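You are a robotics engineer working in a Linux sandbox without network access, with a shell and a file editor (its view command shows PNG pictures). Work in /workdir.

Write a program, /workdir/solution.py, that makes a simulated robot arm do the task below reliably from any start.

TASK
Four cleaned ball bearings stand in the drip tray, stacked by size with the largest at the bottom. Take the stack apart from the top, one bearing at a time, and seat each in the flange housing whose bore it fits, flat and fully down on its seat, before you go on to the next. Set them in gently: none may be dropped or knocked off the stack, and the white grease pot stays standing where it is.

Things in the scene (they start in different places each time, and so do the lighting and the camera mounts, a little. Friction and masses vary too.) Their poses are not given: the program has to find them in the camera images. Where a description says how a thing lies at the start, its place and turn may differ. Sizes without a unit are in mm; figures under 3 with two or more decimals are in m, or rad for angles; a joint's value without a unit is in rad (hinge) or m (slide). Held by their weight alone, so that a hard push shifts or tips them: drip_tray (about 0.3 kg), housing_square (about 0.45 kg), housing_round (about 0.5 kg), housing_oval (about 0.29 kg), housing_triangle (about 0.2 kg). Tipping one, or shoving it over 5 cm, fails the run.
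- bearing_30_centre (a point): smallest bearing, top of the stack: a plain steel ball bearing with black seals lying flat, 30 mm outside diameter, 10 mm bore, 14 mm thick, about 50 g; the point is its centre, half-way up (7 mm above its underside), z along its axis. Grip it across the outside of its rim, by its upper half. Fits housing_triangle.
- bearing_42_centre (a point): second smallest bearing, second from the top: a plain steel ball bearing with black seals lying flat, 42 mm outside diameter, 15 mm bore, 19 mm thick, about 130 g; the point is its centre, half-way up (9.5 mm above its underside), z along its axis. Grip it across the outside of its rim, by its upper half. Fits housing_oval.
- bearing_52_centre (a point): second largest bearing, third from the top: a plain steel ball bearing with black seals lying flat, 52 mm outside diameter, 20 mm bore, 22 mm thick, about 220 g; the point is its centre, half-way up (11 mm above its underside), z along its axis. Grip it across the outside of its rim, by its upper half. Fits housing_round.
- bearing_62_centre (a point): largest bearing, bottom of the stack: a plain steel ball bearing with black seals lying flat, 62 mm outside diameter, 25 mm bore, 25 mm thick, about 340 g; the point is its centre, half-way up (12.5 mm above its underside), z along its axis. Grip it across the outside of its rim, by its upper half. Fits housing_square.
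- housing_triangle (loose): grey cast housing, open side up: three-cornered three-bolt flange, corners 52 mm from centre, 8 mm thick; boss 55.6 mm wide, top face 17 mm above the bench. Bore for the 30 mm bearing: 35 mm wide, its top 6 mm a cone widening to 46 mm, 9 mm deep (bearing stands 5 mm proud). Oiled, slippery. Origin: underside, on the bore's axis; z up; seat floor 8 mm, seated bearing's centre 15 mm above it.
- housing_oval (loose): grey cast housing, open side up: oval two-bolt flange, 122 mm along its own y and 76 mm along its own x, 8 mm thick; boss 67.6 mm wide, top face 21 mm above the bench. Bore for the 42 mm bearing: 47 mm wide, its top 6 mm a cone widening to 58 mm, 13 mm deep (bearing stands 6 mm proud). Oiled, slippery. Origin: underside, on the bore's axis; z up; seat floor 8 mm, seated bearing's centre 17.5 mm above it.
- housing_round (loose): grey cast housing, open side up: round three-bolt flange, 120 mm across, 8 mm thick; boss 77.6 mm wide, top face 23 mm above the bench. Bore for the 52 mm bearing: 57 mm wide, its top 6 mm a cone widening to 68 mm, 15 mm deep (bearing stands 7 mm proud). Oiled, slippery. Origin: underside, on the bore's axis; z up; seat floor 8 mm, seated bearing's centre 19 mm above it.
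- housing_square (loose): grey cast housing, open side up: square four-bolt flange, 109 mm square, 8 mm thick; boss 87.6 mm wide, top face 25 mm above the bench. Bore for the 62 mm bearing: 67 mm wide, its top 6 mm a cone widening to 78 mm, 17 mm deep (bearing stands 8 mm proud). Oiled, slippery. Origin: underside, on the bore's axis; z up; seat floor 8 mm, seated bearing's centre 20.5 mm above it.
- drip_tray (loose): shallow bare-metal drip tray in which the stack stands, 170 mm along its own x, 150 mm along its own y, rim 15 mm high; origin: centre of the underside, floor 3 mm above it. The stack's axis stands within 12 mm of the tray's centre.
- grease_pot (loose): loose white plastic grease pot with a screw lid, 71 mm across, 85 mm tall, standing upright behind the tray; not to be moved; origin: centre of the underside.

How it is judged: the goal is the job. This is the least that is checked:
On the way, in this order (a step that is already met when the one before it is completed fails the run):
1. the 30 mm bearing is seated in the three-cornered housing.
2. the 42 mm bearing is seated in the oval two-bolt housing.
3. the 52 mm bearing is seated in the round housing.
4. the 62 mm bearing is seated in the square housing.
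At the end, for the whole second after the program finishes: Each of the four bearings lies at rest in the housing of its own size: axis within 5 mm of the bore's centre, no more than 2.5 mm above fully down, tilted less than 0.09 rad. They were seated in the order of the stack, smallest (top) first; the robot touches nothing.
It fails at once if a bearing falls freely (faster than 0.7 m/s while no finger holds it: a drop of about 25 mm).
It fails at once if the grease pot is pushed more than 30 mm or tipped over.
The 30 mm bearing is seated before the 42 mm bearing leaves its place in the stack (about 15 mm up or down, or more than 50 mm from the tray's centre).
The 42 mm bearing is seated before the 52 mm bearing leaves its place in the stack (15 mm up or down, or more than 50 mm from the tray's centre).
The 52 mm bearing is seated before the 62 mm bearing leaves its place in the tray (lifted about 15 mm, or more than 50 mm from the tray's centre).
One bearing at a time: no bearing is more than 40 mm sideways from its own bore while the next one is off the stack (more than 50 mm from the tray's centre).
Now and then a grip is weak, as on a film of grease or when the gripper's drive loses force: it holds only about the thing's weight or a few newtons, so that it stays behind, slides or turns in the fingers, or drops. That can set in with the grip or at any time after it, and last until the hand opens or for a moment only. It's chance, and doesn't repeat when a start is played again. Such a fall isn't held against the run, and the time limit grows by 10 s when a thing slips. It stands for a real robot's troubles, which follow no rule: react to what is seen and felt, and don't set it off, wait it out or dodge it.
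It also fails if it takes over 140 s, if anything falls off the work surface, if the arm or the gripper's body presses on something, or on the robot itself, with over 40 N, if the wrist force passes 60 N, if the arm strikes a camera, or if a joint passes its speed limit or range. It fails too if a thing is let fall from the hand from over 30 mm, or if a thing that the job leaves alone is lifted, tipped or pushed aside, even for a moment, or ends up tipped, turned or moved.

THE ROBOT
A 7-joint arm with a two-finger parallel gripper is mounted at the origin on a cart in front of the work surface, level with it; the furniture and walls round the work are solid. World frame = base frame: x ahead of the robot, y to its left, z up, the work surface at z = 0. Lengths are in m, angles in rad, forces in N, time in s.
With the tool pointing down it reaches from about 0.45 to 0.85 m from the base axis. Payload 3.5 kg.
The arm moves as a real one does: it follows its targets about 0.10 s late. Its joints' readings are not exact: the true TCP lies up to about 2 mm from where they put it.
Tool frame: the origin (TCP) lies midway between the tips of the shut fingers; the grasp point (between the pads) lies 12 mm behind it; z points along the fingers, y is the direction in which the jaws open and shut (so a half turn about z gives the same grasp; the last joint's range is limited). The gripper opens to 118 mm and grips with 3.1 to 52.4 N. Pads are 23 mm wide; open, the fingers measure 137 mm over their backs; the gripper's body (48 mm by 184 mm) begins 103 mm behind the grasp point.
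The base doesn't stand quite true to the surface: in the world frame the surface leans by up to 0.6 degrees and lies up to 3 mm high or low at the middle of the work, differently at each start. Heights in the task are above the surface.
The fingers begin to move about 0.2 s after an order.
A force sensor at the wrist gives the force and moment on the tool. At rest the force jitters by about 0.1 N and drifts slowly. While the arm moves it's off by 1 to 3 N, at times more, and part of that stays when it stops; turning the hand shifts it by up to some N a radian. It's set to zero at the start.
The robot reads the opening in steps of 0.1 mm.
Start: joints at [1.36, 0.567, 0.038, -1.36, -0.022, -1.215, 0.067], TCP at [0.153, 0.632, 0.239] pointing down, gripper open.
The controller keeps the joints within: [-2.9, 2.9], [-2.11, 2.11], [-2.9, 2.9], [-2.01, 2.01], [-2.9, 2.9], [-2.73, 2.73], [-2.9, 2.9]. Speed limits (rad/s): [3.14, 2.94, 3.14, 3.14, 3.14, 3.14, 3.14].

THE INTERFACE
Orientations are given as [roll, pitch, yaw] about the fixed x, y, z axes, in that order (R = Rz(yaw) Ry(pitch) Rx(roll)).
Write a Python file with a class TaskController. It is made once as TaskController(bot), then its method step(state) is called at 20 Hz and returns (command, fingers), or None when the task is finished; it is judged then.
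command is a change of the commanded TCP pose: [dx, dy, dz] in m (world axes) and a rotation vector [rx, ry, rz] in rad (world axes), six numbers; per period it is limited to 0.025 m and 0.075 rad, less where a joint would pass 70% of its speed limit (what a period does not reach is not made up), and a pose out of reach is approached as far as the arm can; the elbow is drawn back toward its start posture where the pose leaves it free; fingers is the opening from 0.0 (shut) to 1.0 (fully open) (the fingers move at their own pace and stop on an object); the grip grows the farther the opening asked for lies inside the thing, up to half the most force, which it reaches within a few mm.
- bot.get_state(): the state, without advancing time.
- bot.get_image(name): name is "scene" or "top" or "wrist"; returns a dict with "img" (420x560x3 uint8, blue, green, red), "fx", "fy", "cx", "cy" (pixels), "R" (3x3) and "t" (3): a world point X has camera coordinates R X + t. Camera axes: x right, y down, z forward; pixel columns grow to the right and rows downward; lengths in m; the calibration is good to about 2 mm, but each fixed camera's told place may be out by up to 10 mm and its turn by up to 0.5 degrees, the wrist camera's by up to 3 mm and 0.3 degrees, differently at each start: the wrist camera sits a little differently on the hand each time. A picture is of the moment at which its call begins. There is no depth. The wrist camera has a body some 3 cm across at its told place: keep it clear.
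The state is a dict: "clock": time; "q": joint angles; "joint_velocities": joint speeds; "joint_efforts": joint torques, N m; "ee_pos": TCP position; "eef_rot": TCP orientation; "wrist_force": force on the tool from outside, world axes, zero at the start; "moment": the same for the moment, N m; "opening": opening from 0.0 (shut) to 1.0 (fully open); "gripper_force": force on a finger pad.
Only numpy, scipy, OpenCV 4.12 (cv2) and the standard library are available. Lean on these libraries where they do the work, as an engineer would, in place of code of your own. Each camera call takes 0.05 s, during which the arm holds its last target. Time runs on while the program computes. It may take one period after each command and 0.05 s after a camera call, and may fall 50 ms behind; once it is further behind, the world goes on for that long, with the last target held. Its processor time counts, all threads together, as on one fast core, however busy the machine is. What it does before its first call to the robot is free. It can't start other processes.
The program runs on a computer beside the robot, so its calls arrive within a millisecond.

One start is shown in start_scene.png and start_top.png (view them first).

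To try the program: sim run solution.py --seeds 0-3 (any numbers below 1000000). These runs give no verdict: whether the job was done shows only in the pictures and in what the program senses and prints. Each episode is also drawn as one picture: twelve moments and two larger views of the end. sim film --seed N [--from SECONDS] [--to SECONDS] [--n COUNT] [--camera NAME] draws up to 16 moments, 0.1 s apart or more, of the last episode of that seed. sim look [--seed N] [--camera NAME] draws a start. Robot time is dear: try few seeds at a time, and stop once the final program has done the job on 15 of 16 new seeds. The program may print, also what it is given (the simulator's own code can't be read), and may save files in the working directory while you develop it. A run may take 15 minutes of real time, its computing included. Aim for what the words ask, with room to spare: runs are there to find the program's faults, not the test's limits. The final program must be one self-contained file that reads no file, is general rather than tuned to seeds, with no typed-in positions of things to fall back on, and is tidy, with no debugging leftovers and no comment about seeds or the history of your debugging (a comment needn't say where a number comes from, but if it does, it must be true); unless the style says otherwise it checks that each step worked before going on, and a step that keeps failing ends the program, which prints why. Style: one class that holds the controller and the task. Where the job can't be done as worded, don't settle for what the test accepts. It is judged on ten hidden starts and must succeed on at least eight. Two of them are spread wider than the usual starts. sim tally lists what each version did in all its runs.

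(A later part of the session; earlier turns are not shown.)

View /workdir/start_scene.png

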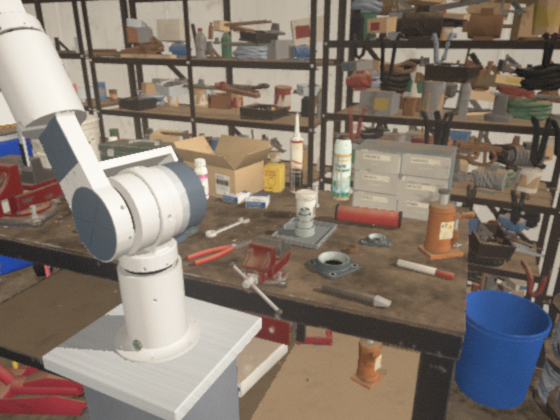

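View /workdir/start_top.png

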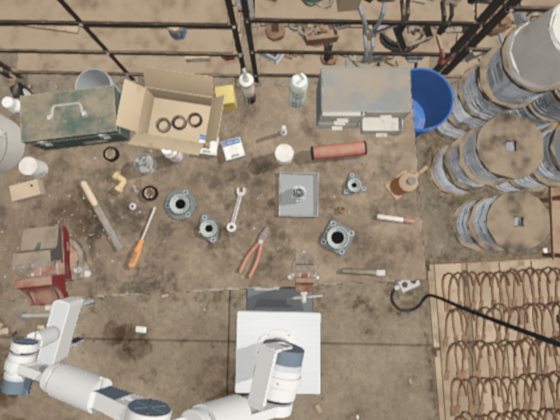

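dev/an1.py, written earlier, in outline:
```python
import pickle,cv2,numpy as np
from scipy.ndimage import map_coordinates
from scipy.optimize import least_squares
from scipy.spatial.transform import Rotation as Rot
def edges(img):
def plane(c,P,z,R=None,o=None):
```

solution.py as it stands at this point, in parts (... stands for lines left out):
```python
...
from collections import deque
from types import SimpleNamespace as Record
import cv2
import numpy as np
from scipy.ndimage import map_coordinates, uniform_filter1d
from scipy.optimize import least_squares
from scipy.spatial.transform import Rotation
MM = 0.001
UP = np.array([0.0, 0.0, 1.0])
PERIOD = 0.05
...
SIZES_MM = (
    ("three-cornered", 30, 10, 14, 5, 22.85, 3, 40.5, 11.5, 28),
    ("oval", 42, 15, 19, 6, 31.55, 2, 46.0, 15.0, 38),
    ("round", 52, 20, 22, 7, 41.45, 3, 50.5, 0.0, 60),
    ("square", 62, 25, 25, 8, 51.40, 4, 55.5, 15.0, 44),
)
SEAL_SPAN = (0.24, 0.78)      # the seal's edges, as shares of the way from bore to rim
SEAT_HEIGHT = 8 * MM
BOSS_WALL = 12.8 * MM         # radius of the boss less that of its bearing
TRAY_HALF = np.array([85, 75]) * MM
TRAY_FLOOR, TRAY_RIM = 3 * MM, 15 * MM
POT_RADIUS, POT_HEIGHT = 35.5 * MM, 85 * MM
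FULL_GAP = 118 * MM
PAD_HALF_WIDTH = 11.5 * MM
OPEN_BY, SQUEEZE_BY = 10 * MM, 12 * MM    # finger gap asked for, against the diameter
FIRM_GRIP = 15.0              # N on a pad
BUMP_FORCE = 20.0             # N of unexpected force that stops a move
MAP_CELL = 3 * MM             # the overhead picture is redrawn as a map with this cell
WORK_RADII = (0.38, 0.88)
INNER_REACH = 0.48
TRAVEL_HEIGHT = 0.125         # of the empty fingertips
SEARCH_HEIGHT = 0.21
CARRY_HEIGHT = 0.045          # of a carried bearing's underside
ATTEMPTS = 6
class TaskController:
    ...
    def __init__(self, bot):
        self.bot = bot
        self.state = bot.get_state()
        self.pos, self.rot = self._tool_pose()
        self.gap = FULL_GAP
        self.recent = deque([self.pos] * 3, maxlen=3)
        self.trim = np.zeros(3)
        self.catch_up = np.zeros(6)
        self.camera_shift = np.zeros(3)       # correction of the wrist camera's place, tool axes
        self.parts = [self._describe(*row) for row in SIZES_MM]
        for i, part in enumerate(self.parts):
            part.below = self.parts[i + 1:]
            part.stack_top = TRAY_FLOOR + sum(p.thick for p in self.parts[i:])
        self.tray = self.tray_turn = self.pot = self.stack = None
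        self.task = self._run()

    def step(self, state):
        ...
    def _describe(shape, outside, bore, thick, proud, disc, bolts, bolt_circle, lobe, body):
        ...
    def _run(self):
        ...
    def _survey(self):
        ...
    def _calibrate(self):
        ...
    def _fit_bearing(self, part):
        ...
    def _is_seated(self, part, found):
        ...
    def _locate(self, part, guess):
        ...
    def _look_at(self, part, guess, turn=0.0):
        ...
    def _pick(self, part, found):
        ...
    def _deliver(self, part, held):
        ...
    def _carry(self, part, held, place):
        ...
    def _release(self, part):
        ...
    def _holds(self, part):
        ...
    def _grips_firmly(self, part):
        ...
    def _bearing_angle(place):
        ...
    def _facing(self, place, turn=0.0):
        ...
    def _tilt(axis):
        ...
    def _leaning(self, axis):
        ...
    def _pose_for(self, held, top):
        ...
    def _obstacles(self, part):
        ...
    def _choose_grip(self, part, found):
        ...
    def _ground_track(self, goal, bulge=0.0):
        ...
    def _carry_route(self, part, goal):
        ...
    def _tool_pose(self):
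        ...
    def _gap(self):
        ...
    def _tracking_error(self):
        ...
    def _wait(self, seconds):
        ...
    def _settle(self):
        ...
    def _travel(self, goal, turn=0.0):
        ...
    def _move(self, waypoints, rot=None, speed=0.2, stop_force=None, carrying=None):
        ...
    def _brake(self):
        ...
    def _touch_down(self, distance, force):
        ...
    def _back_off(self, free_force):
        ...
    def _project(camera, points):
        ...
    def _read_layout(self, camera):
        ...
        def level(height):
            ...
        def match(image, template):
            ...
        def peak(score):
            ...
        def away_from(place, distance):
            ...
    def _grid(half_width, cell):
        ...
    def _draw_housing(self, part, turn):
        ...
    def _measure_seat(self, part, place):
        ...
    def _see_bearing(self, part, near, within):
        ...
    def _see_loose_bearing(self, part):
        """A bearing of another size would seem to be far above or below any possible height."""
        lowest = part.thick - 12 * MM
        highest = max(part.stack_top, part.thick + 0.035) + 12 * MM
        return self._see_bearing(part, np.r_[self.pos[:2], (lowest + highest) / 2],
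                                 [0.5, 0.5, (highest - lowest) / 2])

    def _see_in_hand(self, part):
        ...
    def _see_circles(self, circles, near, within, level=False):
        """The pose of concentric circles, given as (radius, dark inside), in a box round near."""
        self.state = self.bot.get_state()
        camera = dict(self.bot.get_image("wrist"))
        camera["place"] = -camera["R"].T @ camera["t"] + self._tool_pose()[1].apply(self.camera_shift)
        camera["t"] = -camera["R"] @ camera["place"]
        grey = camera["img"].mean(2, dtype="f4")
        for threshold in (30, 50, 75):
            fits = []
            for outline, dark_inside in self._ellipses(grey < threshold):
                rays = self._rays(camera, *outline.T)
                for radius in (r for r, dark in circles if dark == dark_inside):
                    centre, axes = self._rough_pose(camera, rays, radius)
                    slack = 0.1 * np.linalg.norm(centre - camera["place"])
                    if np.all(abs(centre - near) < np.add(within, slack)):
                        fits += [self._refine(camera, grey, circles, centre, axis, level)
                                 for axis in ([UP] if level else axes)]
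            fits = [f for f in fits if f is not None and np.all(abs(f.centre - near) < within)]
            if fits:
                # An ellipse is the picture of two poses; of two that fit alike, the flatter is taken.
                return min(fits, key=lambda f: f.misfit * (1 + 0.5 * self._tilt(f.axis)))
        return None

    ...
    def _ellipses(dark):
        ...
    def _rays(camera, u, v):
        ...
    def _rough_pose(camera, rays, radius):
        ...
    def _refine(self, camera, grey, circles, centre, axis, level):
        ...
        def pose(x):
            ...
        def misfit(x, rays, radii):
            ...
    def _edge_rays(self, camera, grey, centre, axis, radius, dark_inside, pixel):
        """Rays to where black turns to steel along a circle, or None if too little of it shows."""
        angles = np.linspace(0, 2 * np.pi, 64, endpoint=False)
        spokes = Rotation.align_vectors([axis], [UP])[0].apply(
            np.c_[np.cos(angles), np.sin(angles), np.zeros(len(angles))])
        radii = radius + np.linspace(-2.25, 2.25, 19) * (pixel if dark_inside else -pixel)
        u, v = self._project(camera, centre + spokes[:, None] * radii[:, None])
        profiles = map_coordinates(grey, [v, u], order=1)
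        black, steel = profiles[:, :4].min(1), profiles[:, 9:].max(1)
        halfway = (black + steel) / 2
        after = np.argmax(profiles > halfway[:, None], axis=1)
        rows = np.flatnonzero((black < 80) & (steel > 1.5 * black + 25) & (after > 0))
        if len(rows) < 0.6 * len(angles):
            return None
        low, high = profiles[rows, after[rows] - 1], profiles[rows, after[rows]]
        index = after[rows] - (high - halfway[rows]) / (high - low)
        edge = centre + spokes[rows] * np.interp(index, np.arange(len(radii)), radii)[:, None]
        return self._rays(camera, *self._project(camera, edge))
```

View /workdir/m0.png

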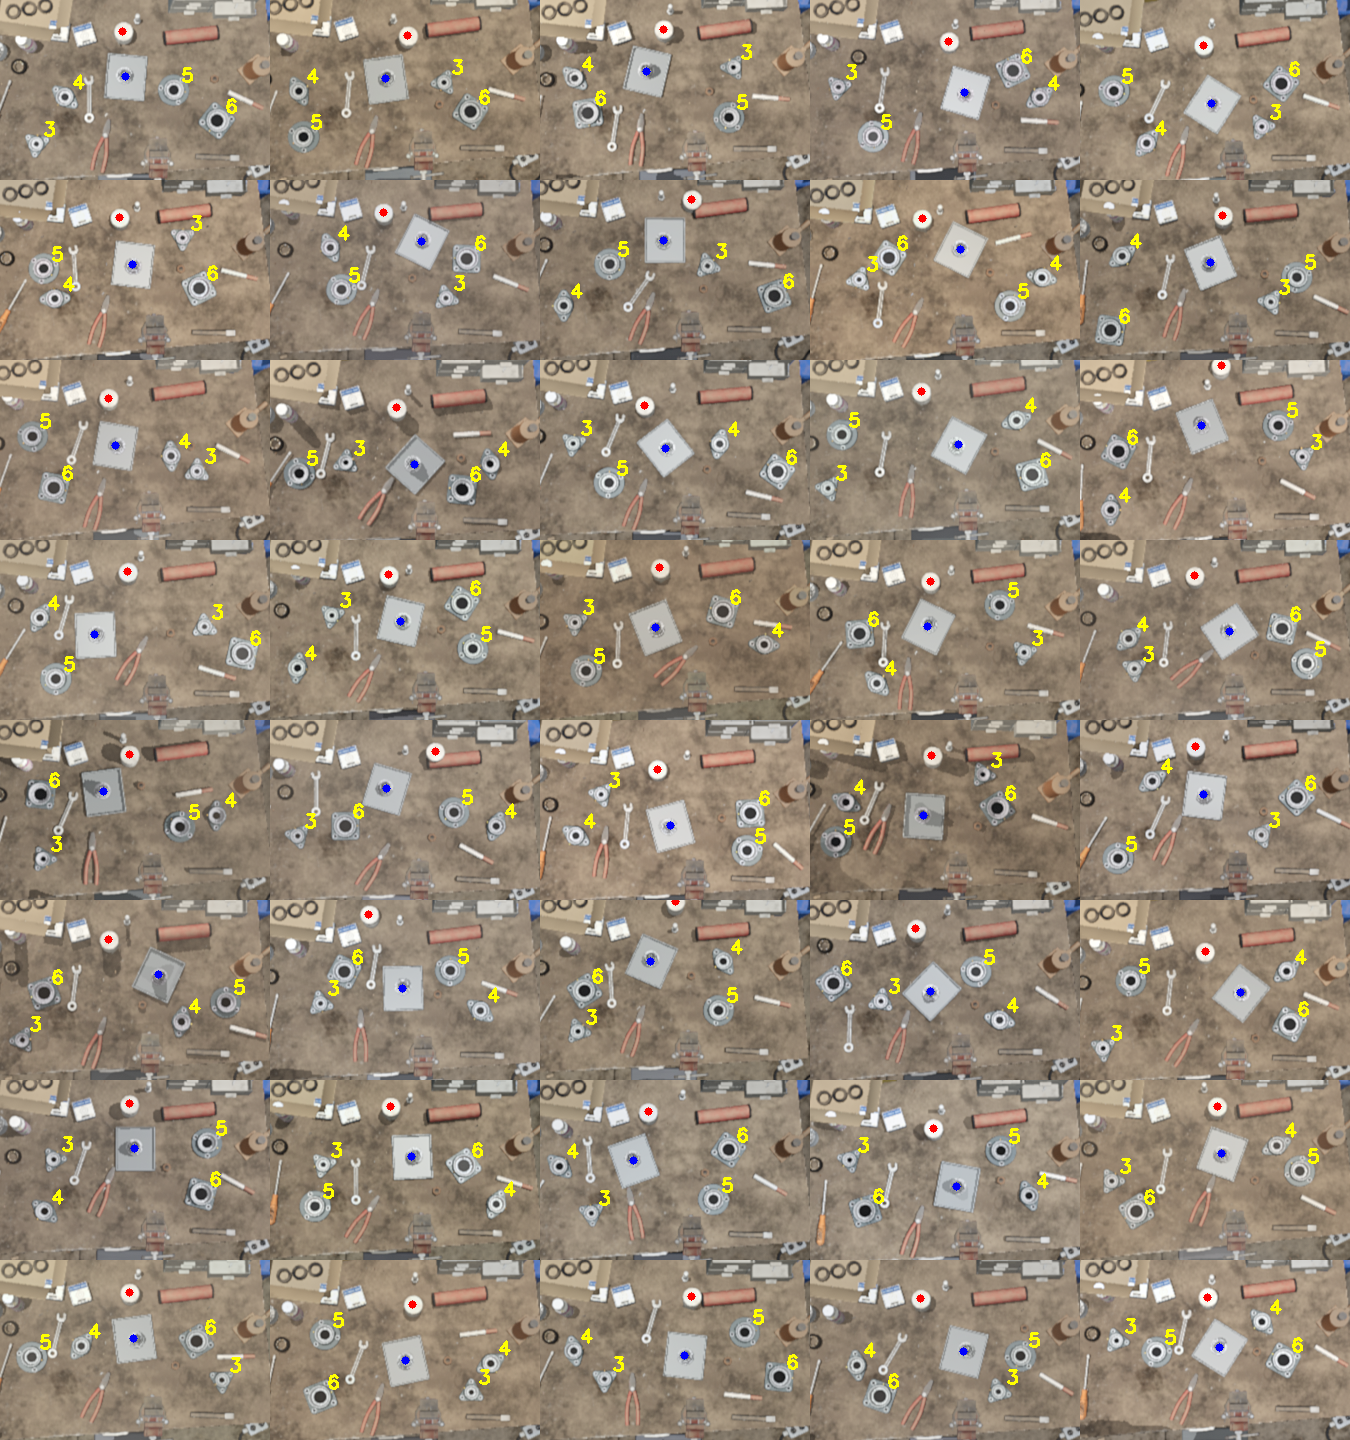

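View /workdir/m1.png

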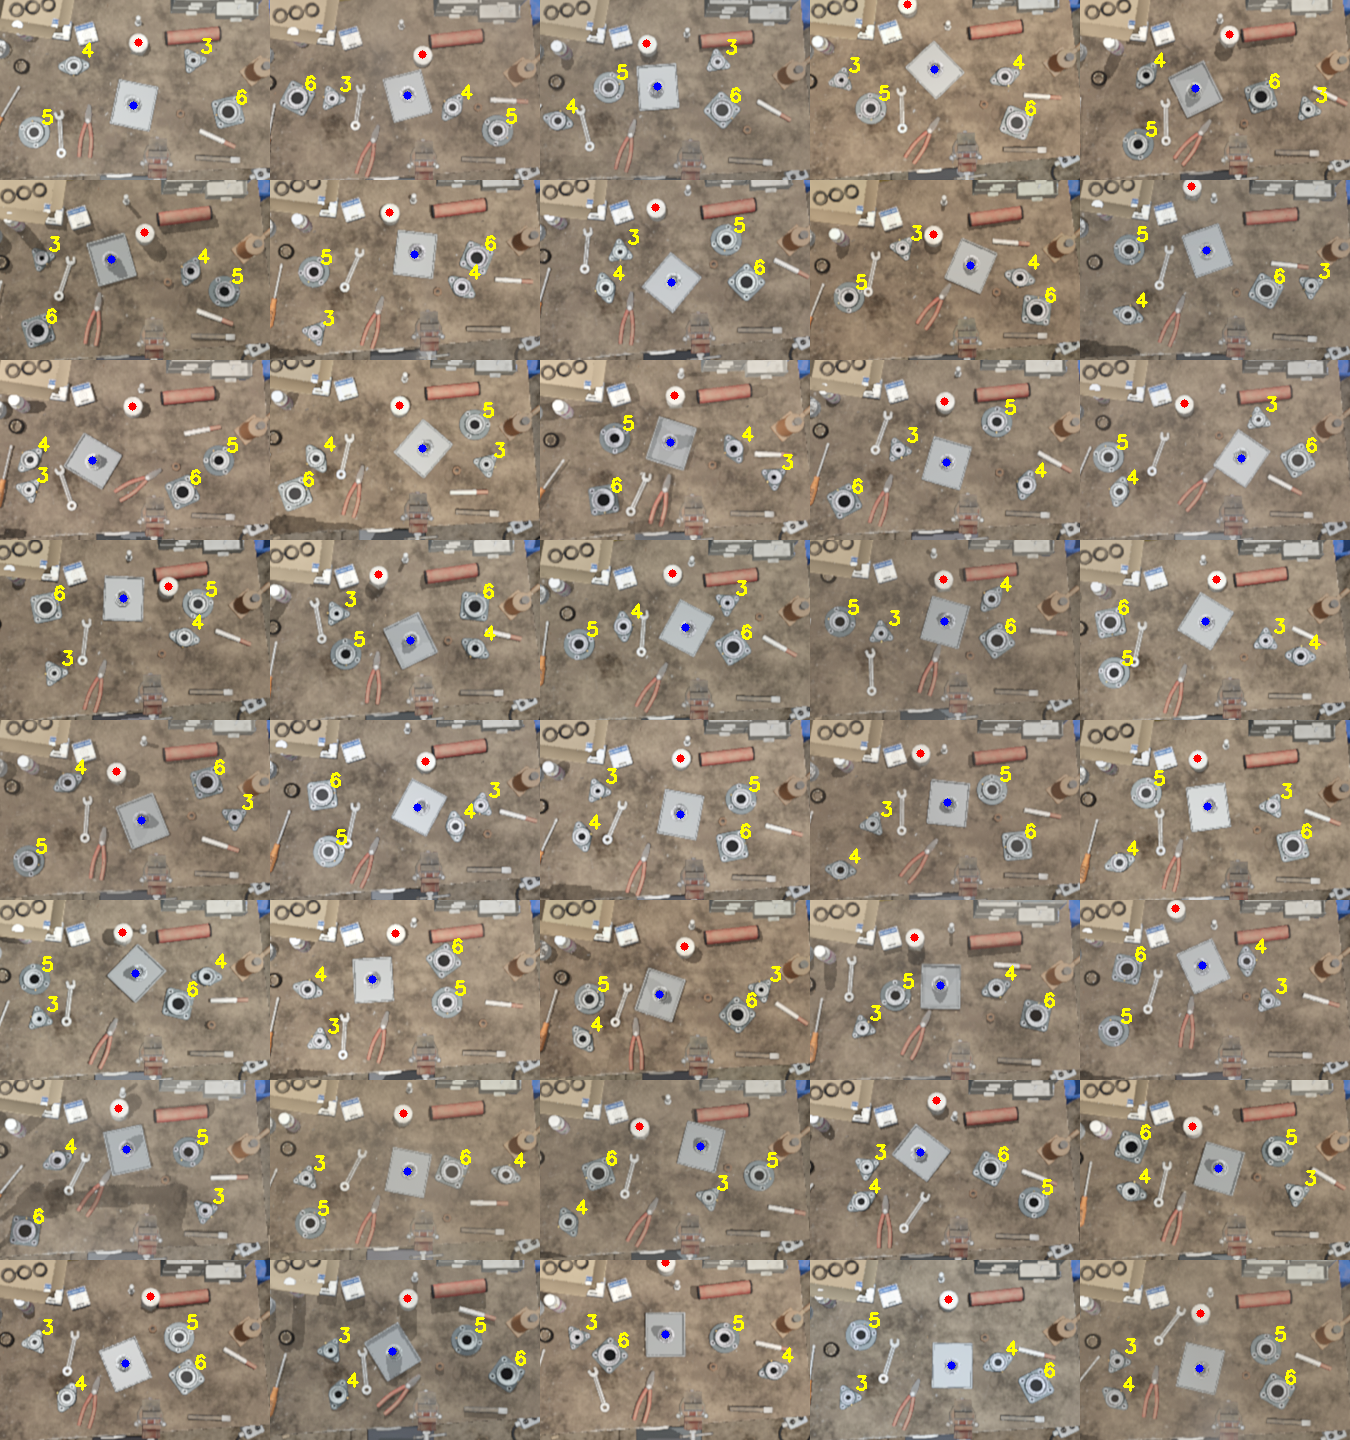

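```bash
cd /workdir; python3 - <<'E'
s=open('solution.py').read()
s=s.replace('''        lowest = part.thick - 12 * MM
        highest = max(part.stack_top, part.thick + 0.035) + 12 * MM
''','''        lowest = self.stack[2] + part.thick - 12 * MM
        highest = self.stack[2] + max(part.stack_top + 12 * MM, part.thick + 0.038)
''')
s=s.replace('''        self.tray = self.tray_turn = self.pot = self.stack = None
''','''        self.tray = self.tray_turn = self.pot = None
        self.stack = np.zeros(3)              # the bench under the stack's axis, once measured
''')
s=s.replace("(30, 50, 75):","(30, 50, 75, 105):").replace("(black < 80) & (steel > 1.5 * black + 25)","(black < 110) & (steel > 1.5 * black + 25)")
open('solution.py','w').write(s)
E
cat > dev/wrap.py <<'E'

import pickle as _pk, zlib as _z, time as _t
np.set_printoptions(suppress=True,linewidth=200)
_Base=TaskController
class _Bot:
    def __init__(s,b): s.b=b; s.ims=[]
    def get_state(s): return s.b.get_state()
    def get_image(s,n):
        st=s.b.get_state(); c=s.b.get_image(n); s.ims.append((n,st,c)); return c
class TaskController(_Base):
    def __init__(s,bot):
        s.log=[]; s.ev=[]; super().__init__(_Bot(bot)); s.fake=None; s.done_fake=set()
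    def step(s,st):
        s.log.append((dict(st),s.pos.copy(),s.gap))
        try: r=super().step(st)
        except Exception:
            import traceback; print(traceback.format_exc()); r=None
        if r is None:
            s.bot.get_image('top'); s.bot.get_image('wrist')
            i='%04x'%(_z.crc32(s.bot.ims[0][2]['img'].tobytes())&0xffff); print('id',i,'shift',(s.camera_shift*1e3).round(1))
            L=s.log; weak=[round(float(a['clock']),2) for (a,_,g) in L if a['opening']*.118-g>.009 and a['gripper_force']<15 and any(abs(g-(2*p.radius-SQUEEZE_BY))<1e-6 and abs(a['opening']*.118-2*p.radius+.001)<.002 for p in s.parts)]
            print('low pad force at',weak[:3],weak[-1:],len(weak))
            _pk.dump((s.log,s.bot.ims,s.ev),open(f'/workdir/data/run_{i}.pkl','wb')); return None
        if s.fake is not None: r=(r[0],s.fake)
        return r
    def _see_circles(s,circles,near,within,level=False):
        f=super()._see_circles(circles,near,within,level); s.ev.append((len(s.bot.ims)-1,circles,near,within,level,None if f is None else vars(f).copy(),s.camera_shift.copy()))
        if f is None: print(f"   {s.state['clock']:.1f} img {len(s.bot.ims)-1} nothing seen")
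        return f
    def _see_in_hand(s,part):
        h=super()._see_in_hand(part)
        if h: print(f"   {s.state['clock']:.1f} held",(h.centre*1e3).round(1),h.axis[:2].round(3),round(s._gap()*1e3,1),round(s.state['gripper_force'],1))
        s.h=h; return h
    def _release(s,part):
        if getattr(s,'h',None) and np.linalg.norm((s.pos-part.seat)[:2])<.02:
            print(f"   {s.state['clock']:.1f} release: underside-seat {(s.state['ee_pos'][2]-s.h.centre[2]-part.thick-part.seat[2])*1e3:.1f} peakF {max(l[0]['wrist_force'][2] for l in s.log[-25:])-s.log[-25][0]['wrist_force'][2]:.1f}")
        yield from super()._release(part)
    def _is_seated(s,part,f):
        e=f.centre-part.seat-part.thick*UP
        if np.hypot(*e[:2])<.04: print('   seen vs seat',(e*1e3).round(1),round(s._tilt(f.axis),3))
        elif s._tilt(f.axis)>.05 or np.linalg.norm(f.centre-s.stack-part.stack_top*UP)>.003: print(f"   {s.state['clock']:.1f} found",(f.centre*1e3).round(1),f.axis.round(2))
        return super()._is_seated(part,f)
E
cat > dev/go.sh <<'E'
cd /workdir; cat solution.py dev/wrap.py $2 > dev/_run.py; sim run dev/_run.py --seeds $1
E
bash dev/go.sh 0-3
```

```text
seed 0: ran (81.54 s, 0.34 s of it while the program computed)
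  peaks (forces smoothed over 0.04 s; joint_speed as a share of its limit): {'wrist_N': 25.96, 'joint_speed': 0.32}
  printed:
       24.1 held [ 0.7  0.5 -4.3] [0.008 0.015] 28.2 26.2
       27.4 held [ 0.7  0.5 -4.4] [0.001 0.009] 28.2 26.2
    The 30 mm bearing met the three-cornered housing above its seat.
       31.9 held [ 0.7  0.5 -4.4] [0.001 0.009] 28.2 26.2
       34.3 release: underside-seat 1.2 peakF 12.3
       seen vs seat [-1.7 -0.1  0.7] 0.015
    37.1 s: the 30 mm bearing is seated in the three-cornered housing.
       44.1 held [-0.6  0.6 -5.3] [0.006 0.014] 40.2 26.2
       46.5 held [-0.6  0.6 -5.4] [0.004 0.015] 40.2 26.2
       49.0 release: underside-seat -0.8 peakF 18.9
       seen vs seat [ 0.9  1.7 -1.1] 0.008
    51.9 s: the 42 mm bearing is seated in the oval housing.
       57.9 held [ 0.2  0.5 -6.8] [0.004 0.014] 50.8 26.2
       59.8 held [ 0.2  0.5 -6.8] [0.01  0.019] 50.8 26.2
       62.5 release: underside-seat -1.1 peakF 22.5
       seen vs seat [-1.4  1.3 -0.8] 0.026
    64.8 s: the 52 mm bearing is seated in the round housing.
       66.4 found [616.8  34.8  31.3] [ 0.   -0.01  1.  ]
       71.1 held [-0.2  0.4 -6.9] [0.004 0.013] 60.7 26.2
       75.2 held [-0.2  0.4 -6.9] [0.003 0.012] 60.7 26.2
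       77.9 release: underside-seat -0.8 peakF 21.4
       seen vs seat [-0.2  1.3 -0.2] 0.027
    80.1 s: the 62 mm bearing is seated in the square housing.
    All four bearings are seated.
    id 38ad shift [ 1.7  0.  -0.3]
    low pad force at [22.74, 42.84, 56.54] [69.54] 4
seed 1: ran (90.31 s, 0.31 s of it while the program computed)
  peaks (forces smoothed over 0.04 s; joint_speed as a share of its limit): {'wrist_N': 19.61, 'joint_speed': 0.3}
  printed:
       23.9 held [-1.4  0.5 -2.7] [0.023 0.012] 28.0 26.2
       25.9 held [-1.5  0.6 -2.5] [0.022 0.014] 28.0 26.2
       28.3 release: underside-seat 1.5 peakF 16.1
       seen vs seat [-0.6  1.3  2.9] 0.002
       35.3 held [-0.3  0.6 -2.6] [0.018 0.008] 28.0 26.2
       39.3 held [-0.2  0.5 -2.6] [0.016 0.004] 28.0 26.2
       41.8 release: underside-seat 1.0 peakF 17.8
       seen vs seat [-2.2  1.9  2.1] 0.007
    44.1 s: the 30 mm bearing is seated in the three-cornered housing.
       50.2 held [ 0.1  0.5 -4.7] [0.008 0.006] 40.5 26.2
       52.9 held [ 0.   0.5 -4.6] [0.012 0.004] 40.5 26.2
       55.3 release: underside-seat -2.1 peakF 9.9
       seen vs seat [-2.3  0.3 -2. ] 0.026
    58.6 s: the 42 mm bearing is seated in the oval housing.
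       65.7 held [-0.5  0.5 -6.4] [0.005 0.008] 50.8 26.2
       68.7 held [-0.6  0.6 -6.1] [0.017 0.004] 50.8 26.2
       71.0 release: underside-seat -1.4 peakF 9.8
       seen vs seat [-1.2  0.8 -1.3] 0.014
    73.3 s: the 52 mm bearing is seated in the round housing.
       80.6 held [ 0.4  0.6 -8. ] [0.002 0.005] 60.9 26.2
       84.1 held [ 0.5  0.6 -8. ] [0.002 0.007] 60.9 26.2
       86.6 release: underside-seat -0.2 peakF 20.3
       seen vs seat [-1.6  1.3 -0.5] 0.009
    88.9 s: the 62 mm bearing is seated in the square housing.
    All four bearings are seated.
    id 1e0d shift [0.9 3.  0.6]
    low pad force at [22.46, 33.81, 48.76] [79.01] 5
seed 2: ran (102.64 s, 0.29 s of it while the program computed)
  peaks (forces smoothed over 0.04 s; joint_speed as a share of its limit): {'wrist_N': 27.29, 'joint_speed': 0.31}
  printed:
       25.5 held [-0.7  0.1 -3.4] [0.006 0.007] 28.0 26.2
       28.2 held [-0.8  0.1 -3.3] [0.025 0.017] 28.0 26.2
    The 30 mm bearing met the three-cornered housing above its seat.
       32.9 held [-0.7  0.1 -3.5] [0.029 0.022] 28.0 26.2
       35.3 release: underside-seat 2.8 peakF 10.9
       seen vs seat [-0.6  0.   3.5] 0.005
       42.8 held [-0.2  0.1 -3.4] [0.033 0.018] 28.1 26.2
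       45.8 held [-0.2  0.2 -3.2] [0.035 0.016] 28.1 26.2
       48.2 release: underside-seat 2.1 peakF 14.2
       seen vs seat [-1.1  0.3  3.2] 0.007
       55.8 held [-1.   0.1 -3.3] [0.033 0.025] 28.0 26.2
       58.6 held [-1.   0.1 -3.4] [0.031 0.027] 28.0 26.2
       61.0 release: underside-seat 2.7 peakF 13.6
       seen vs seat [-1.4  0.6  3.2] 0.011
       68.0 held [ 0.1  0.1 -3.9] [0.025 0.017] 28.2 26.2
       71.1 held [ 0.1  0.1 -3.9] [0.026 0.014] 28.2 26.2
       73.5 release: underside-seat 2.4 peakF 11.1
       seen vs seat [-1.4  0.8  3.5] 0.012
       80.0 held [ 0.6  0.1 -4.2] [0.023 0.016] 28.3 26.2
       83.1 held [ 0.5  0.1 -4. ] [0.029 0.015] 28.3 26.2
       85.5 release: underside-seat 2.5 peakF 12.5
       seen vs seat [-1.   0.8  3.6] 0.017
       93.4 held [-0.6  0.1 -3.3] [0.03  0.024] 28.0 26.2
       96.5 held [-0.5  0.1 -3.5] [0.03  0.023] 28.0 26.2
       98.9 release: underside-seat 2.8 peakF 11.2
       seen vs seat [-1.8  0.5  3.4] 0.013
    Stopped: the 30 mm bearing was not seated in 6 attempts.
    id 6569 shift [ 2.1 -0.1 -0.9]
    low pad force at [23.94, 41.54, 54.34] [91.34] 6
seed 3: ran (94.98 s, 0.28 s of it while the program computed)
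  peaks (forces smoothed over 0.04 s; joint_speed as a share of its limit): {'wrist_N': 28.7, 'joint_speed': 0.32}
  printed:
       26.6 held [-0.   0.2 -4.3] [0.005 0.011] 27.8 26.2
       30.4 held [-0.1  0.2 -4.2] [0.004 0.01 ] 27.8 26.2
       32.6 release: underside-seat 2.3 peakF 9.9
       seen vs seat [0.1 1.6 2.5] 0.006
       40.5 held [-0.1  0.1 -4.1] [0.004 0.006] 27.7 26.2
       43.2 held [-0.1  0.1 -4. ] [0.005 0.007] 27.7 26.2
       45.7 release: underside-seat 0.8 peakF 15.8
       seen vs seat [-2.7 -0.4  0.7] 0.016
    48.0 s: the 30 mm bearing is seated in the three-cornered housing.
       54.8 held [ 0.4  0.2 -5.5] [0.005 0.01 ] 40.3 26.2
       57.9 held [ 0.4  0.2 -5.5] [0.005 0.009] 40.3 26.2
       60.7 release: underside-seat -0.2 peakF 30.4
       seen vs seat [-0.5  0.8  0.1] 0.009
    62.9 s: the 42 mm bearing is seated in the oval housing.
       69.4 held [-0.   0.2 -5.8] [0.009 0.01 ] 50.5 26.2
       72.6 held [ 0.   0.1 -5.9] [0.001 0.011] 50.5 26.2
       75.5 release: underside-seat -1.6 peakF 19.7
       seen vs seat [-2.6 -0.6 -1.1] 0.008
    77.7 s: the 52 mm bearing is seated in the round housing.
       80.8 found [526.5 -92.2  26.3] [ 0.   -0.01  1.  ]
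       85.3 held [-0.2  0.2 -7.5] [0.004 0.012] 60.7 26.2
       88.1 held [-0.2  0.2 -7.5] [0.002 0.013] 60.7 26.2
       90.8 release: underside-seat -0.3 peakF 24.5
       seen vs seat [-0.3  1.   0. ] 0.008
    93.5 s: the 62 mm bearing is seated in the square housing.
    All four bearings are seated.
    id 832c shift [ 0.1  0.5 -0.6]
    low pad force at [25.48, 38.93, 53.28] [84.18] 5
seed 0 drawn, picture: /workdir/pics/film_8_0.png
seed 1 drawn, picture: /workdir/pics/film_8_1.png
seed 2 drawn, picture: /workdir/pics/film_8_2.png
seed 3 drawn, picture: /workdir/pics/film_8_3.png
4 run
```

```bash
cd /workdir; cat > dev/an4.py <<'E'
import sys,pickle,cv2,numpy as np
sys.path.insert(0,'.'); sys.path.insert(0,'dev')
from an1 import edges,plane,circ
np.set_printoptions(suppress=True,linewidth=200)
for i in sys.argv[1:]:
    log,ims,ev=pickle.load(open(f'data/run_{i}.pkl','rb')); print(i)
    for k,circles,near,within,level,f,sh in ev:
        n,st,c=ims[k]
        if f is None: continue
        if level:
            r=[]
            for hole,P,lo,hi in edges(c['img']):
                ce,rr,e=circ(plane(c,P,f['centre'][2])); d=np.linalg.norm(ce-f['centre'][:2])
                if d<.06: r.append((round(float(d)*1e3,2),round(float(rr)*2e3,2),round(lo),round(hi)))
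            print('  H',round(circles[0][0]*2e3),(f['centre']*1e3).round(1),r)
        elif i=='1e0d': print('  B',round(st['clock'],1),round(circles[1][0]*2e3),(f['centre']*1e3).round(1),'tcp',(st['ee_pos']*1e3).round(1),round(f['misfit'],3))
E
python3 dev/an4.py 38ad 1e0d 6569 832c
python3 -c "
import pickle,numpy as np
np.set_printoptions(suppress=True,linewidth=200)
for i,a,b in [('1e0d',20.6,24),('832c',59,61.6)]:
 log,ims,ev=pickle.load(open(f'data/run_{i}.pkl','rb'))
 for st,p,g in log:
  t=st['clock']
  if a<t<b: print(round(t,2),(p[2]*1000).round(1),(st['ee_pos'][2]*1000).round(2),((st['ee_pos']-p)[:2]*1000).round(1),st['wrist_force'].round(1),round(g*1e3,1),round(st['opening']*118,1),round(st['gripper_force'],1))
"
```

```text
38ad
  H 23 [351.4 364.1   8.9] [(40.57, 7.89, 5, 125), (40.33, 7.88, 5, 126), (0.01, 22.87, 12, 234), (40.5, 7.63, 24, 242)]
  H 32 [531.3 261.6  12.6] [(45.81, 9.78, 5, 126), (0.01, 31.59, 9, 125), (45.87, 9.47, 29, 244)]
  H 41 [ 561.9 -154.1   10.8] [(50.3, 9.79, 5, 118), (50.33, 9.51, 29, 242), (0.02, 41.48, 12, 124), (50.26, 9.71, 8, 123)]
  H 51 [ 446.5 -318.7    9.6] [(55.84, 10.63, 6, 136), (56.1, 10.45, 31, 250), (55.73, 10.64, 10, 139), (55.8, 10.74, 11, 142)]
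  H 23 [352.8 366.6  11.6] [(41.56, 7.8, 9, 237), (40.75, 7.87, 5, 127), (1.6, 22.84, 15, 238), (38.72, 7.74, 22, 241)]
1e0d
  H 41 [360.4 359.5  10.7] [(50.4, 9.54, 26, 239)]
  H 32 [535.8 377.4   9.8] [(45.79, 9.52, 29, 239)]
  H 23 [ 560.5 -177.7    5.7] [(40.26, 7.74, 29, 226)]
  H 51 [ 448.8 -276.2    9.6] [(55.81, 10.66, 24, 235)]
  B 11.6 26 [581.   36.8  83.2] tcp [571.1  55.7 125.6] 0.097
  B 14.6 26 [582.8  40.9  83.3] tcp [580.6  37.  125.2] 0.144
  B 19.9 26 [583.7  38.2  82.2] tcp [583.6  38.1 125.5] 0.142
  B 21.0 26 [584.   38.   82.3] tcp [583.6  38.2  92.1] 0.133
  B 23.9 26 [583.2  37.4  88.3] tcp [584.6  38.   85.6] 0.116
  B 25.9 26 [ 560.  -181.3   58.9] tcp [ 561.6 -181.2   56.4] 0.124
  B 31.0 26 [ 559.9 -179.5   22. ] tcp [ 560.4 -180.9  125.4] 0.102
  B 32.3 26 [ 560.1 -180.2   21.8] tcp [ 559.9 -179.5   32.5] 0.137
  B 35.3 26 [ 560.2 -180.9   27.7] tcp [ 560.6 -180.4   25.1] 0.138
  H 23 [ 560.4 -180.1    5.7] [(43.71, 7.75, 7, 231), (38.27, 7.92, 6, 133), (3.31, 22.92, 8, 230), (39.55, 7.81, 16, 234)]
  B 39.3 26 [ 559.3 -179.8   59.1] tcp [ 559.7 -179.4   56.5] 0.127
  B 44.1 26 [ 558.2 -178.2   21.7] tcp [ 559.9 -179.8  125.3] 0.087
  B 45.8 36 [584.4  37.1  68.5] tcp [583.5  37.8 125.4] 0.11
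  B 46.9 36 [584.5  36.8  67.9] tcp [583.8  37.2  78.2] 0.131
  B 50.2 36 [584.6  36.5  74.6] tcp [584.5  37.   69.9] 0.147
  B 52.9 36 [537.8 375.2  63.6] tcp [537.6 375.5  59. ] 0.123
  B 58.6 36 [535.9 375.8  26.2] tcp [537.9 374.6 124.3] 0.114
  B 60.8 45 [583.9  37.9  49.2] tcp [584.2  37.7 125.2] 0.124
  B 62.5 45 [584.2  37.5  49.1] tcp [583.8  37.9  58.7] 0.148
  B 65.7 45 [583.9  37.   57. ] tcp [584.4  37.6  50.5] 0.148
  B 68.7 45 [363.1 357.3  66.9] tcp [363.2 358.2  60.7] 0.118
  B 73.3 45 [361.8 358.9  30.8] tcp [362.9 358.2 125.3] 0.109
  B 75.5 54 [582.4  37.1  27.5] tcp [584.3  37.7 124.5] 0.113
  B 77.2 54 [582.7  36.5  27.1] tcp [582.1  37.1  37.3] 0.144
  B 80.6 54 [582.7  35.9  34.9] tcp [582.2  36.5  26.9] 0.159
  B 84.1 54 [ 447.5 -279.1   69.8] tcp [ 447.4 -278.4   61.8] 0.112
  B 88.9 54 [ 446.4 -277.8   33.6] tcp [ 447.8 -279.1  124.8] 0.081
6569
  H 51 [462.  319.7   8.3] [(56.12, 10.4, 3, 131), (55.97, 10.53, 8, 239), (55.97, 10.51, 9, 236), (0.01, 51.42, 8, 238), (55.94, 10.56, 15, 240)]
  H 32 [599.4 369.2   8.6] [(45.93, 9.76, 2, 108), (0.01, 31.55, 6, 215), (45.98, 9.67, 9, 212)]
  H 23 [ 623.2 -249.4    0.4] [(40.42, 7.71, 7, 232), (40.55, 7.74, 17, 233), (0.01, 22.86, 11, 233), (40.52, 7.84, 7, 127)]
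  H 41 [ 429.6 -223.8    4.4] [(50.5, 9.51, 19, 241), (50.4, 9.56, 8, 240), (0.0, 41.47, 14, 241), (50.46, 9.68, 14, 238)]
  H 23 [ 626.4 -249.4    2.5] [(41.59, 7.76, 22, 237)]
  H 23 [ 626.4 -249.5    2.9] [(41.51, 7.7, 22, 237)]
  H 23 [ 626.4 -249.4    2.7] [(41.52, 7.76, 21, 237)]
  H 23 [ 626.5 -249.6    2.9] [(41.49, 7.78, 22, 236)]
  H 23 [ 626.3 -250.1    2.7] [(41.52, 7.77, 21, 238)]
  H 23 [ 626.4 -250.2    2.6] [(41.55, 7.76, 21, 237)]
832c
  H 23 [560.5 400.    4.4] [(40.22, 7.73, 8, 134), (40.32, 7.9, 8, 133), (0.0, 22.87, 9, 131), (40.33, 7.74, 14, 136)]
  H 41 [368.1 266.3   6.3] [(50.26, 9.72, 9, 128), (0.03, 41.43, 9, 128)]
  H 51 [ 617.5 -278.5    5.9] [(56.05, 10.72, 7, 129), (55.8, 10.86, 7, 128)]
  H 32 [ 512.4 -379.     4.3] [(45.85, 9.72, 11, 132)]
  H 23 [560.6 400.1   6.3] [(40.44, 7.9, 24, 254), (39.83, 7.85, 7, 142), (0.38, 22.81, 7, 139)]
20.61 92.2 91.86 [-1.1  0. ] [-1.9 -0.2  0. ] 40.0 40.0 0.0
20.66 92.2 91.84 [-1.1  0.1] [-1.9 -0.3  0.1] 40.0 40.0 0.0
20.71 92.2 91.81 [-1.1  0.1] [-1.6 -0.1  0.1] 40.0 40.0 0.0
20.76 92.2 91.79 [-1.1  0.1] [-1.9 -0.1  0.3] 40.0 40.0 0.0
20.81 92.2 91.76 [-1.1  0.1] [-1.8 -0.2  0.3] 40.0 40.0 0.0
20.86 92.2 91.74 [-1.1  0.1] [-1.8 -0.3  0.1] 40.0 40.0 0.0
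20.91 92.2 91.8 [-0.9  0.1] [-2.2 -0.6 -0.2] 40.0 40.0 0.0
20.96 92.2 92.1 [-0.2  0.2] [-2.  -0.  -0.1] 40.0 40.0 0.0
21.06 92.2 92.48 [0.7 0.4] [-1.8 -0.1  0.2] 40.0 40.0 0.0
21.11 91.9 92.52 [0.8 0.3] [-1.8 -0.   0. ] 40.0 40.0 0.0
21.16 91.5 92.53 [0.8 0.1] [-1.8 -0.1 -0.1] 40.0 40.0 0.0
21.21 90.6 92.53 [0.8 0.1] [-1.8 -0.1  0.1] 40.0 40.0 0.0
21.26 89.4 92.52 [0.8 0.2] [-1.8 -0.  -0.1] 40.0 40.0 0.0
21.31 87.9 92.51 [1.4 0.3] [-2.1 -0.1 -0.1] 40.0 40.0 0.0
21.36 86.2 92.31 [2.8 0.5] [-1.3 -0.1  0.4] 40.0 40.0 0.0
21.41 84.4 90.87 [3.1 0.5] [-1.5 -0.4  0.7] 40.0 40.0 0.0
21.46 82.6 88.22 [2.1 0.4] [-2.   0.2  0.6] 40.0 40.0 0.0
21.51 81.1 85.13 [0.7 0.1] [-2.4  0.  -1. ] 40.0 40.0 0.0
21.56 79.9 82.36 [-0.5 -0.1] [-2.4 -0.5 -0.3] 40.0 40.0 0.0
21.61 79.1 80.35 [-1.1 -0.2] [-2.6 -0.4 -0.1] 40.0 40.0 0.0
21.66 78.6 79.15 [-1.1 -0.1] [-1.7  0.2  0.2] 40.0 40.0 0.0
21.71 78.4 78.4 [-1.3 -0. ] [-2.   0.   0.3] 40.0 40.0 0.0
21.76 78.3 77.99 [-1.4  0.1] [-1.9  0.1  0.2] 40.0 40.0 0.0
21.81 78.3 77.82 [-1.5  0.1] [-1.8  0.   0.3] 40.0 40.0 0.0
21.86 78.3 77.77 [-1.5  0.1] [-1.8  0.2  0.3] 40.0 40.0 0.0
21.91 78.3 77.77 [-1.4 -0.1] [-2.1 -0.2  0.1] 40.0 40.0 0.0
21.96 78.3 77.98 [-0.8 -0.1] [-2.1  0.1 -0.2] 40.0 40.0 0.0
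22.01 78.3 78.4 [ 0.3 -0. ] [-1.7  0.2 -0.3] 40.0 40.0 0.0
22.06 78.3 78.73 [1.  0.1] [-1.4 -0.1  0. ] 40.0 40.0 0.0
22.11 78.3 78.8 [1.2 0.2] [-1.7  0.2 -0.1] 37.2 40.0 0.0
22.16 78.3 78.8 [1.2 0.2] [-1.7  0.1  0. ] 34.5 40.0 0.0
22.21 78.3 78.8 [1.2 0.2] [-1.7  0.1  0. ] 31.8 40.0 0.0
22.26 78.3 78.8 [1.2 0.2] [-1.7  0.2  0. ] 29.0 40.0 0.0
22.31 78.3 78.8 [1.2 0.2] [-1.7  0.  -0.1] 26.2 38.2 0.0
22.36 78.3 78.8 [1.2 0.2] [-1.7  0.   0.1] 23.5 35.9 0.0
22.41 78.3 78.8 [1.2 0.2] [-1.8  0.1  0. ] 20.7 33.2 0.0
22.46 78.3 78.8 [1.2 0.2] [-1.7 -0.   0.1] 18.0 30.5 0.0
22.51 78.3 78.8 [1.2 0.2] [-1.8 -0.   0.1] 18.0 28.1 26.2
22.56 78.3 78.71 [1.  0.1] [-0.3  0.3  6.6] 18.0 28.0 26.2
22.61 78.3 78.67 [0.8 0.1] [-0.1  0.7  9.1] 18.0 28.0 26.2
22.66 78.3 78.67 [0.8 0. ] [-0.8  1.5  9.3] 18.0 28.0 26.2
22.71 78.3 78.67 [0.8 0. ] [-0.9  1.5  9.1] 18.0 28.0 26.2
22.76 78.4 78.67 [0.8 0. ] [-0.8  1.4  9.2] 18.0 28.0 26.2
22.81 78.6 78.66 [0.8 0.1] [-0.9  0.3  9.6] 18.0 28.0 26.2
22.86 79.0 78.66 [0.8 0.1] [-1.6  0.3 10. ] 18.0 28.0 26.2
22.91 79.7 78.65 [0.9 0.1] [-1.9 -0.1 10. ] 18.0 28.0 26.2
22.96 80.7 78.68 [0.9 0.1] [-1.8 -0.1  7.9] 18.0 28.0 26.2
23.01 81.8 78.84 [0.5 0.2] [-1.7  0.2 -0.4] 18.0 28.0 26.2
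23.06 83.0 79.38 [-0.3  0.4] [-1.9  0.3 -0.9] 18.0 28.0 26.2
23.11 83.9 80.47 [-0.9  0.5] [-2.2  0.4 -1.3] 18.0 28.0 26.2
23.16 84.6 81.89 [-1.5  0.5] [-1.6 -0.1 -0.6] 18.0 28.0 26.2
23.21 85.1 83.24 [-2.1  0.3] [-1.3  0.2 -0.3] 18.0 28.0 26.2
23.26 85.3 84.18 [-2.6 -0. ] [-1.8  0.2 -0.3] 18.0 28.0 26.2
23.31 85.3 84.64 [-2.9 -0.5] [-2.5 -0.3 -0.4] 18.0 28.0 26.2
23.36 85.3 85.13 [-2.2 -0.5] [-2.5 -0.2 -0.2] 18.0 28.0 26.2
23.41 85.3 85.84 [-0.8 -0.4] [-2.   0.1 -0. ] 18.0 28.0 26.2
23.46 85.3 86.44 [ 0.4 -0.1] [-1.8  0.2 -0.2] 18.0 28.0 26.2
23.51 85.3 86.67 [1.  0.1] [-1.4  0.1 -0.3] 18.0 28.0 26.2
23.56 85.3 86.66 [0.9 0.1] [-2.   0.1 -0.4] 18.0 28.0 26.2
23.61 85.3 86.66 [0.9 0.1] [-1.9  0.1 -0.4] 18.0 28.0 26.2
23.66 85.3 86.66 [0.9 0.1] [-1.8 -0.1 -0.4] 18.0 28.0 26.2
23.71 85.3 86.66 [0.9 0.1] [-1.8  0.1 -0.5] 18.0 28.0 26.2
23.76 85.3 86.66 [1.1 0.1] [-2.   0.1 -0.3] 18.0 28.0 26.2
23.81 85.3 86.65 [1.8 0.2] [-1.2 -0.3 -0.2] 18.0 28.0 26.2
23.86 85.3 86.28 [1.6 0.1] [-1.9  0.2 -0.2] 18.0 28.0 26.2
23.91 85.3 85.6 [0.6 0. ] [-2.1  0.1 -0.5] 18.0 28.0 26.2
59.03 22.6 23.79 [-0.3 -0.2] [ 0.4 -1.  -1.7] 30.0 40.3 26.2
59.08 22.4 22.86 [-0.4 -0.1] [ 0.3 -0.8 -1.2] 30.0 40.3 26.2
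59.13 22.4 22.32 [-0.5 -0. ] [-0.2 -0.7 -1.7] 30.0 40.3 26.2
59.18 22.0 22.11 [-0.4 -0.1] [-0.  -0.7 -1.6] 30.0 40.3 26.2
59.23 21.7 21.98 [-0.3 -0.2] [ 0.1 -0.9 -1.5] 30.0 40.3 26.2
59.28 21.3 21.84 [-0.2 -0.3] [ 0.2 -0.7 -1.3] 30.0 40.3 26.2
59.33 21.0 21.66 [-0.1 -0.3] [-0.  -0.8 -1.3] 30.0 40.3 26.2
59.38 20.6 21.43 [-0.1 -0.3] [-0.1 -0.8 -1.1] 30.0 40.3 26.2
59.43 20.3 20.93 [-0.2 -0.2] [-0.3 -0.7 -1.3] 30.0 40.3 26.2
59.48 19.9 20.31 [-0.3 -0.1] [ 0.  -0.9 -1.4] 30.0 40.3 26.2
59.53 19.6 19.73 [-0.4 -0.1] [-0.1 -1.1 -1.3] 30.0 40.3 26.2
59.58 19.2 19.29 [-0.5 -0. ] [-0.2 -0.7 -1.3] 30.0 40.3 26.2
59.63 18.9 18.97 [-0.4 -0.1] [ 0.1 -0.6 -1.1] 30.0 40.3 26.2
59.68 18.5 18.74 [-0.4 -0.1] [-0.1 -0.5 -1.1] 30.0 40.3 26.2
59.73 18.2 18.53 [-0.3 -0.2] [-0.4 -0.5 -1.1] 30.0 40.3 26.2
59.78 17.8 18.3 [-0.2 -0.2] [-0.1 -0.5  0.4] 30.0 40.3 26.2
59.83 17.5 18.21 [-0.2 -0.3] [-0.7 -0.1  5. ] 30.0 40.3 26.2
59.88 18.2 18.17 [ 0.1 -0.1] [-0.6  0.7  8.2] 30.0 40.3 26.2
59.93 18.2 18.12 [ 0.1 -0.3] [-0.4  1.3 12.1] 30.0 40.3 26.3
59.98 18.2 18.08 [ 0.1 -0.5] [-0.2  1.4 14.9] 30.0 40.3 26.3
60.03 18.4 18.05 [ 0.1 -0.6] [-0.3  1.9 17.4] 30.0 40.3 26.3
60.08 18.6 18.01 [ 0.1 -0.7] [-0.7  2.  20.4] 30.0 40.3 26.3
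60.13 18.8 17.98 [ 0.1 -0.7] [-0.8  2.3 23. ] 30.0 40.3 26.3
60.18 19.0 17.95 [ 0.1 -0.7] [-0.9  2.4 25.5] 30.0 40.3 26.3
60.23 19.2 17.92 [ 0.1 -0.8] [-1.6  2.8 27.8] 30.0 40.3 26.3
60.28 19.4 17.89 [ 0.1 -0.8] [-1.7  3.1 29. ] 30.0 40.3 26.3
60.33 19.6 17.96 [ 0.1 -0.8] [-0.1  0.9 22. ] 30.0 40.3 26.3
60.38 19.8 18.01 [ 0.1 -0.8] [ 1.1 -0.8 17.2] 30.0 40.3 26.3
60.43 20.0 18.04 [ 0.1 -0.8] [ 1.8 -1.9 14. ] 30.0 40.3 26.3
60.48 20.2 18.06 [-0.1 -0.7] [ 1.1 -1.5 12.1] 30.0 40.3 26.3
60.53 20.4 18.08 [-0.2 -0.6] [ 0.9 -1.7 10.4] 30.0 40.3 26.2
60.58 20.6 18.11 [-0.3 -0.5] [ 0.6 -1.6  8. ] 30.0 40.3 26.2
60.63 20.8 18.14 [-0.4 -0.4] [ 0.5 -1.3  5.4] 30.0 40.3 26.2
60.68 21.0 18.17 [-0.4 -0.3] [-0.  -1.4  3.4] 30.0 40.3 26.2
60.73 21.0 18.23 [-0.4 -0.2] [ 0.2 -1.1 -0.4] 52.0 40.3 26.2
60.78 21.0 18.45 [-0.3  0. ] [ 0.  -0.5 -1.7] 52.0 40.3 26.2
60.83 21.0 19.05 [-0.2  0.2] [ 0.  -0.8 -1.4] 52.0 40.3 26.2
60.88 21.0 19.85 [-0.4  0.3] [-0.2 -0.8 -1.2] 52.0 40.3 26.2
60.93 21.0 20.66 [-0.4  0.2] [ 0.3 -0.7  0.4] 52.0 45.3 0.0
60.98 21.0 21.23 [-0.4 -0.1] [ 0.  -0.6  0.1] 52.0 49.7 0.0
61.03 21.0 21.43 [-0.4 -0.2] [ 0.  -0.7 -0.1] 52.0 51.2 0.0
61.08 21.0 21.39 [-0.4 -0.3] [-0.1 -0.6  0.1] 52.0 51.8 0.0
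61.13 21.0 21.35 [-0.3 -0.3] [-0.3 -0.7  0.2] 52.0 51.9 0.0
61.18 21.2 21.31 [-0.2 -0.2] [-0.3 -0.7  0. ] 52.0 52.0 0.0
61.23 22.1 21.28 [-0.2 -0.2] [-0.2 -0.8 -0. ] 52.0 52.0 0.0
61.28 23.6 21.25 [-0.1 -0.2] [-0.1 -0.8 -0.1] 52.0 52.0 0.0
61.33 25.8 21.61 [ 0.1 -0.3] [-0.1 -1.2 -0.1] 52.0 52.0 0.0
61.38 28.2 22.84 [-0.3 -0.1] [-0.2 -1.  -0.3] 52.0 52.0 0.0
61.43 30.4 24.9 [-0.7  0.2] [ 0.5 -1.5  0.6] 52.0 52.0 0.0
61.48 31.9 27.4 [-1.1  0.3] [ 0.1 -1.1  0.9] 52.0 52.0 0.0
61.53 32.8 29.75 [-1.4  0.5] [-0.2 -1.9  1. ] 52.0 52.0 0.0
61.58 33.0 31.43 [-1.7  0.6] [-0.  -0.8  1.1] 52.0 52.0 0.0
```

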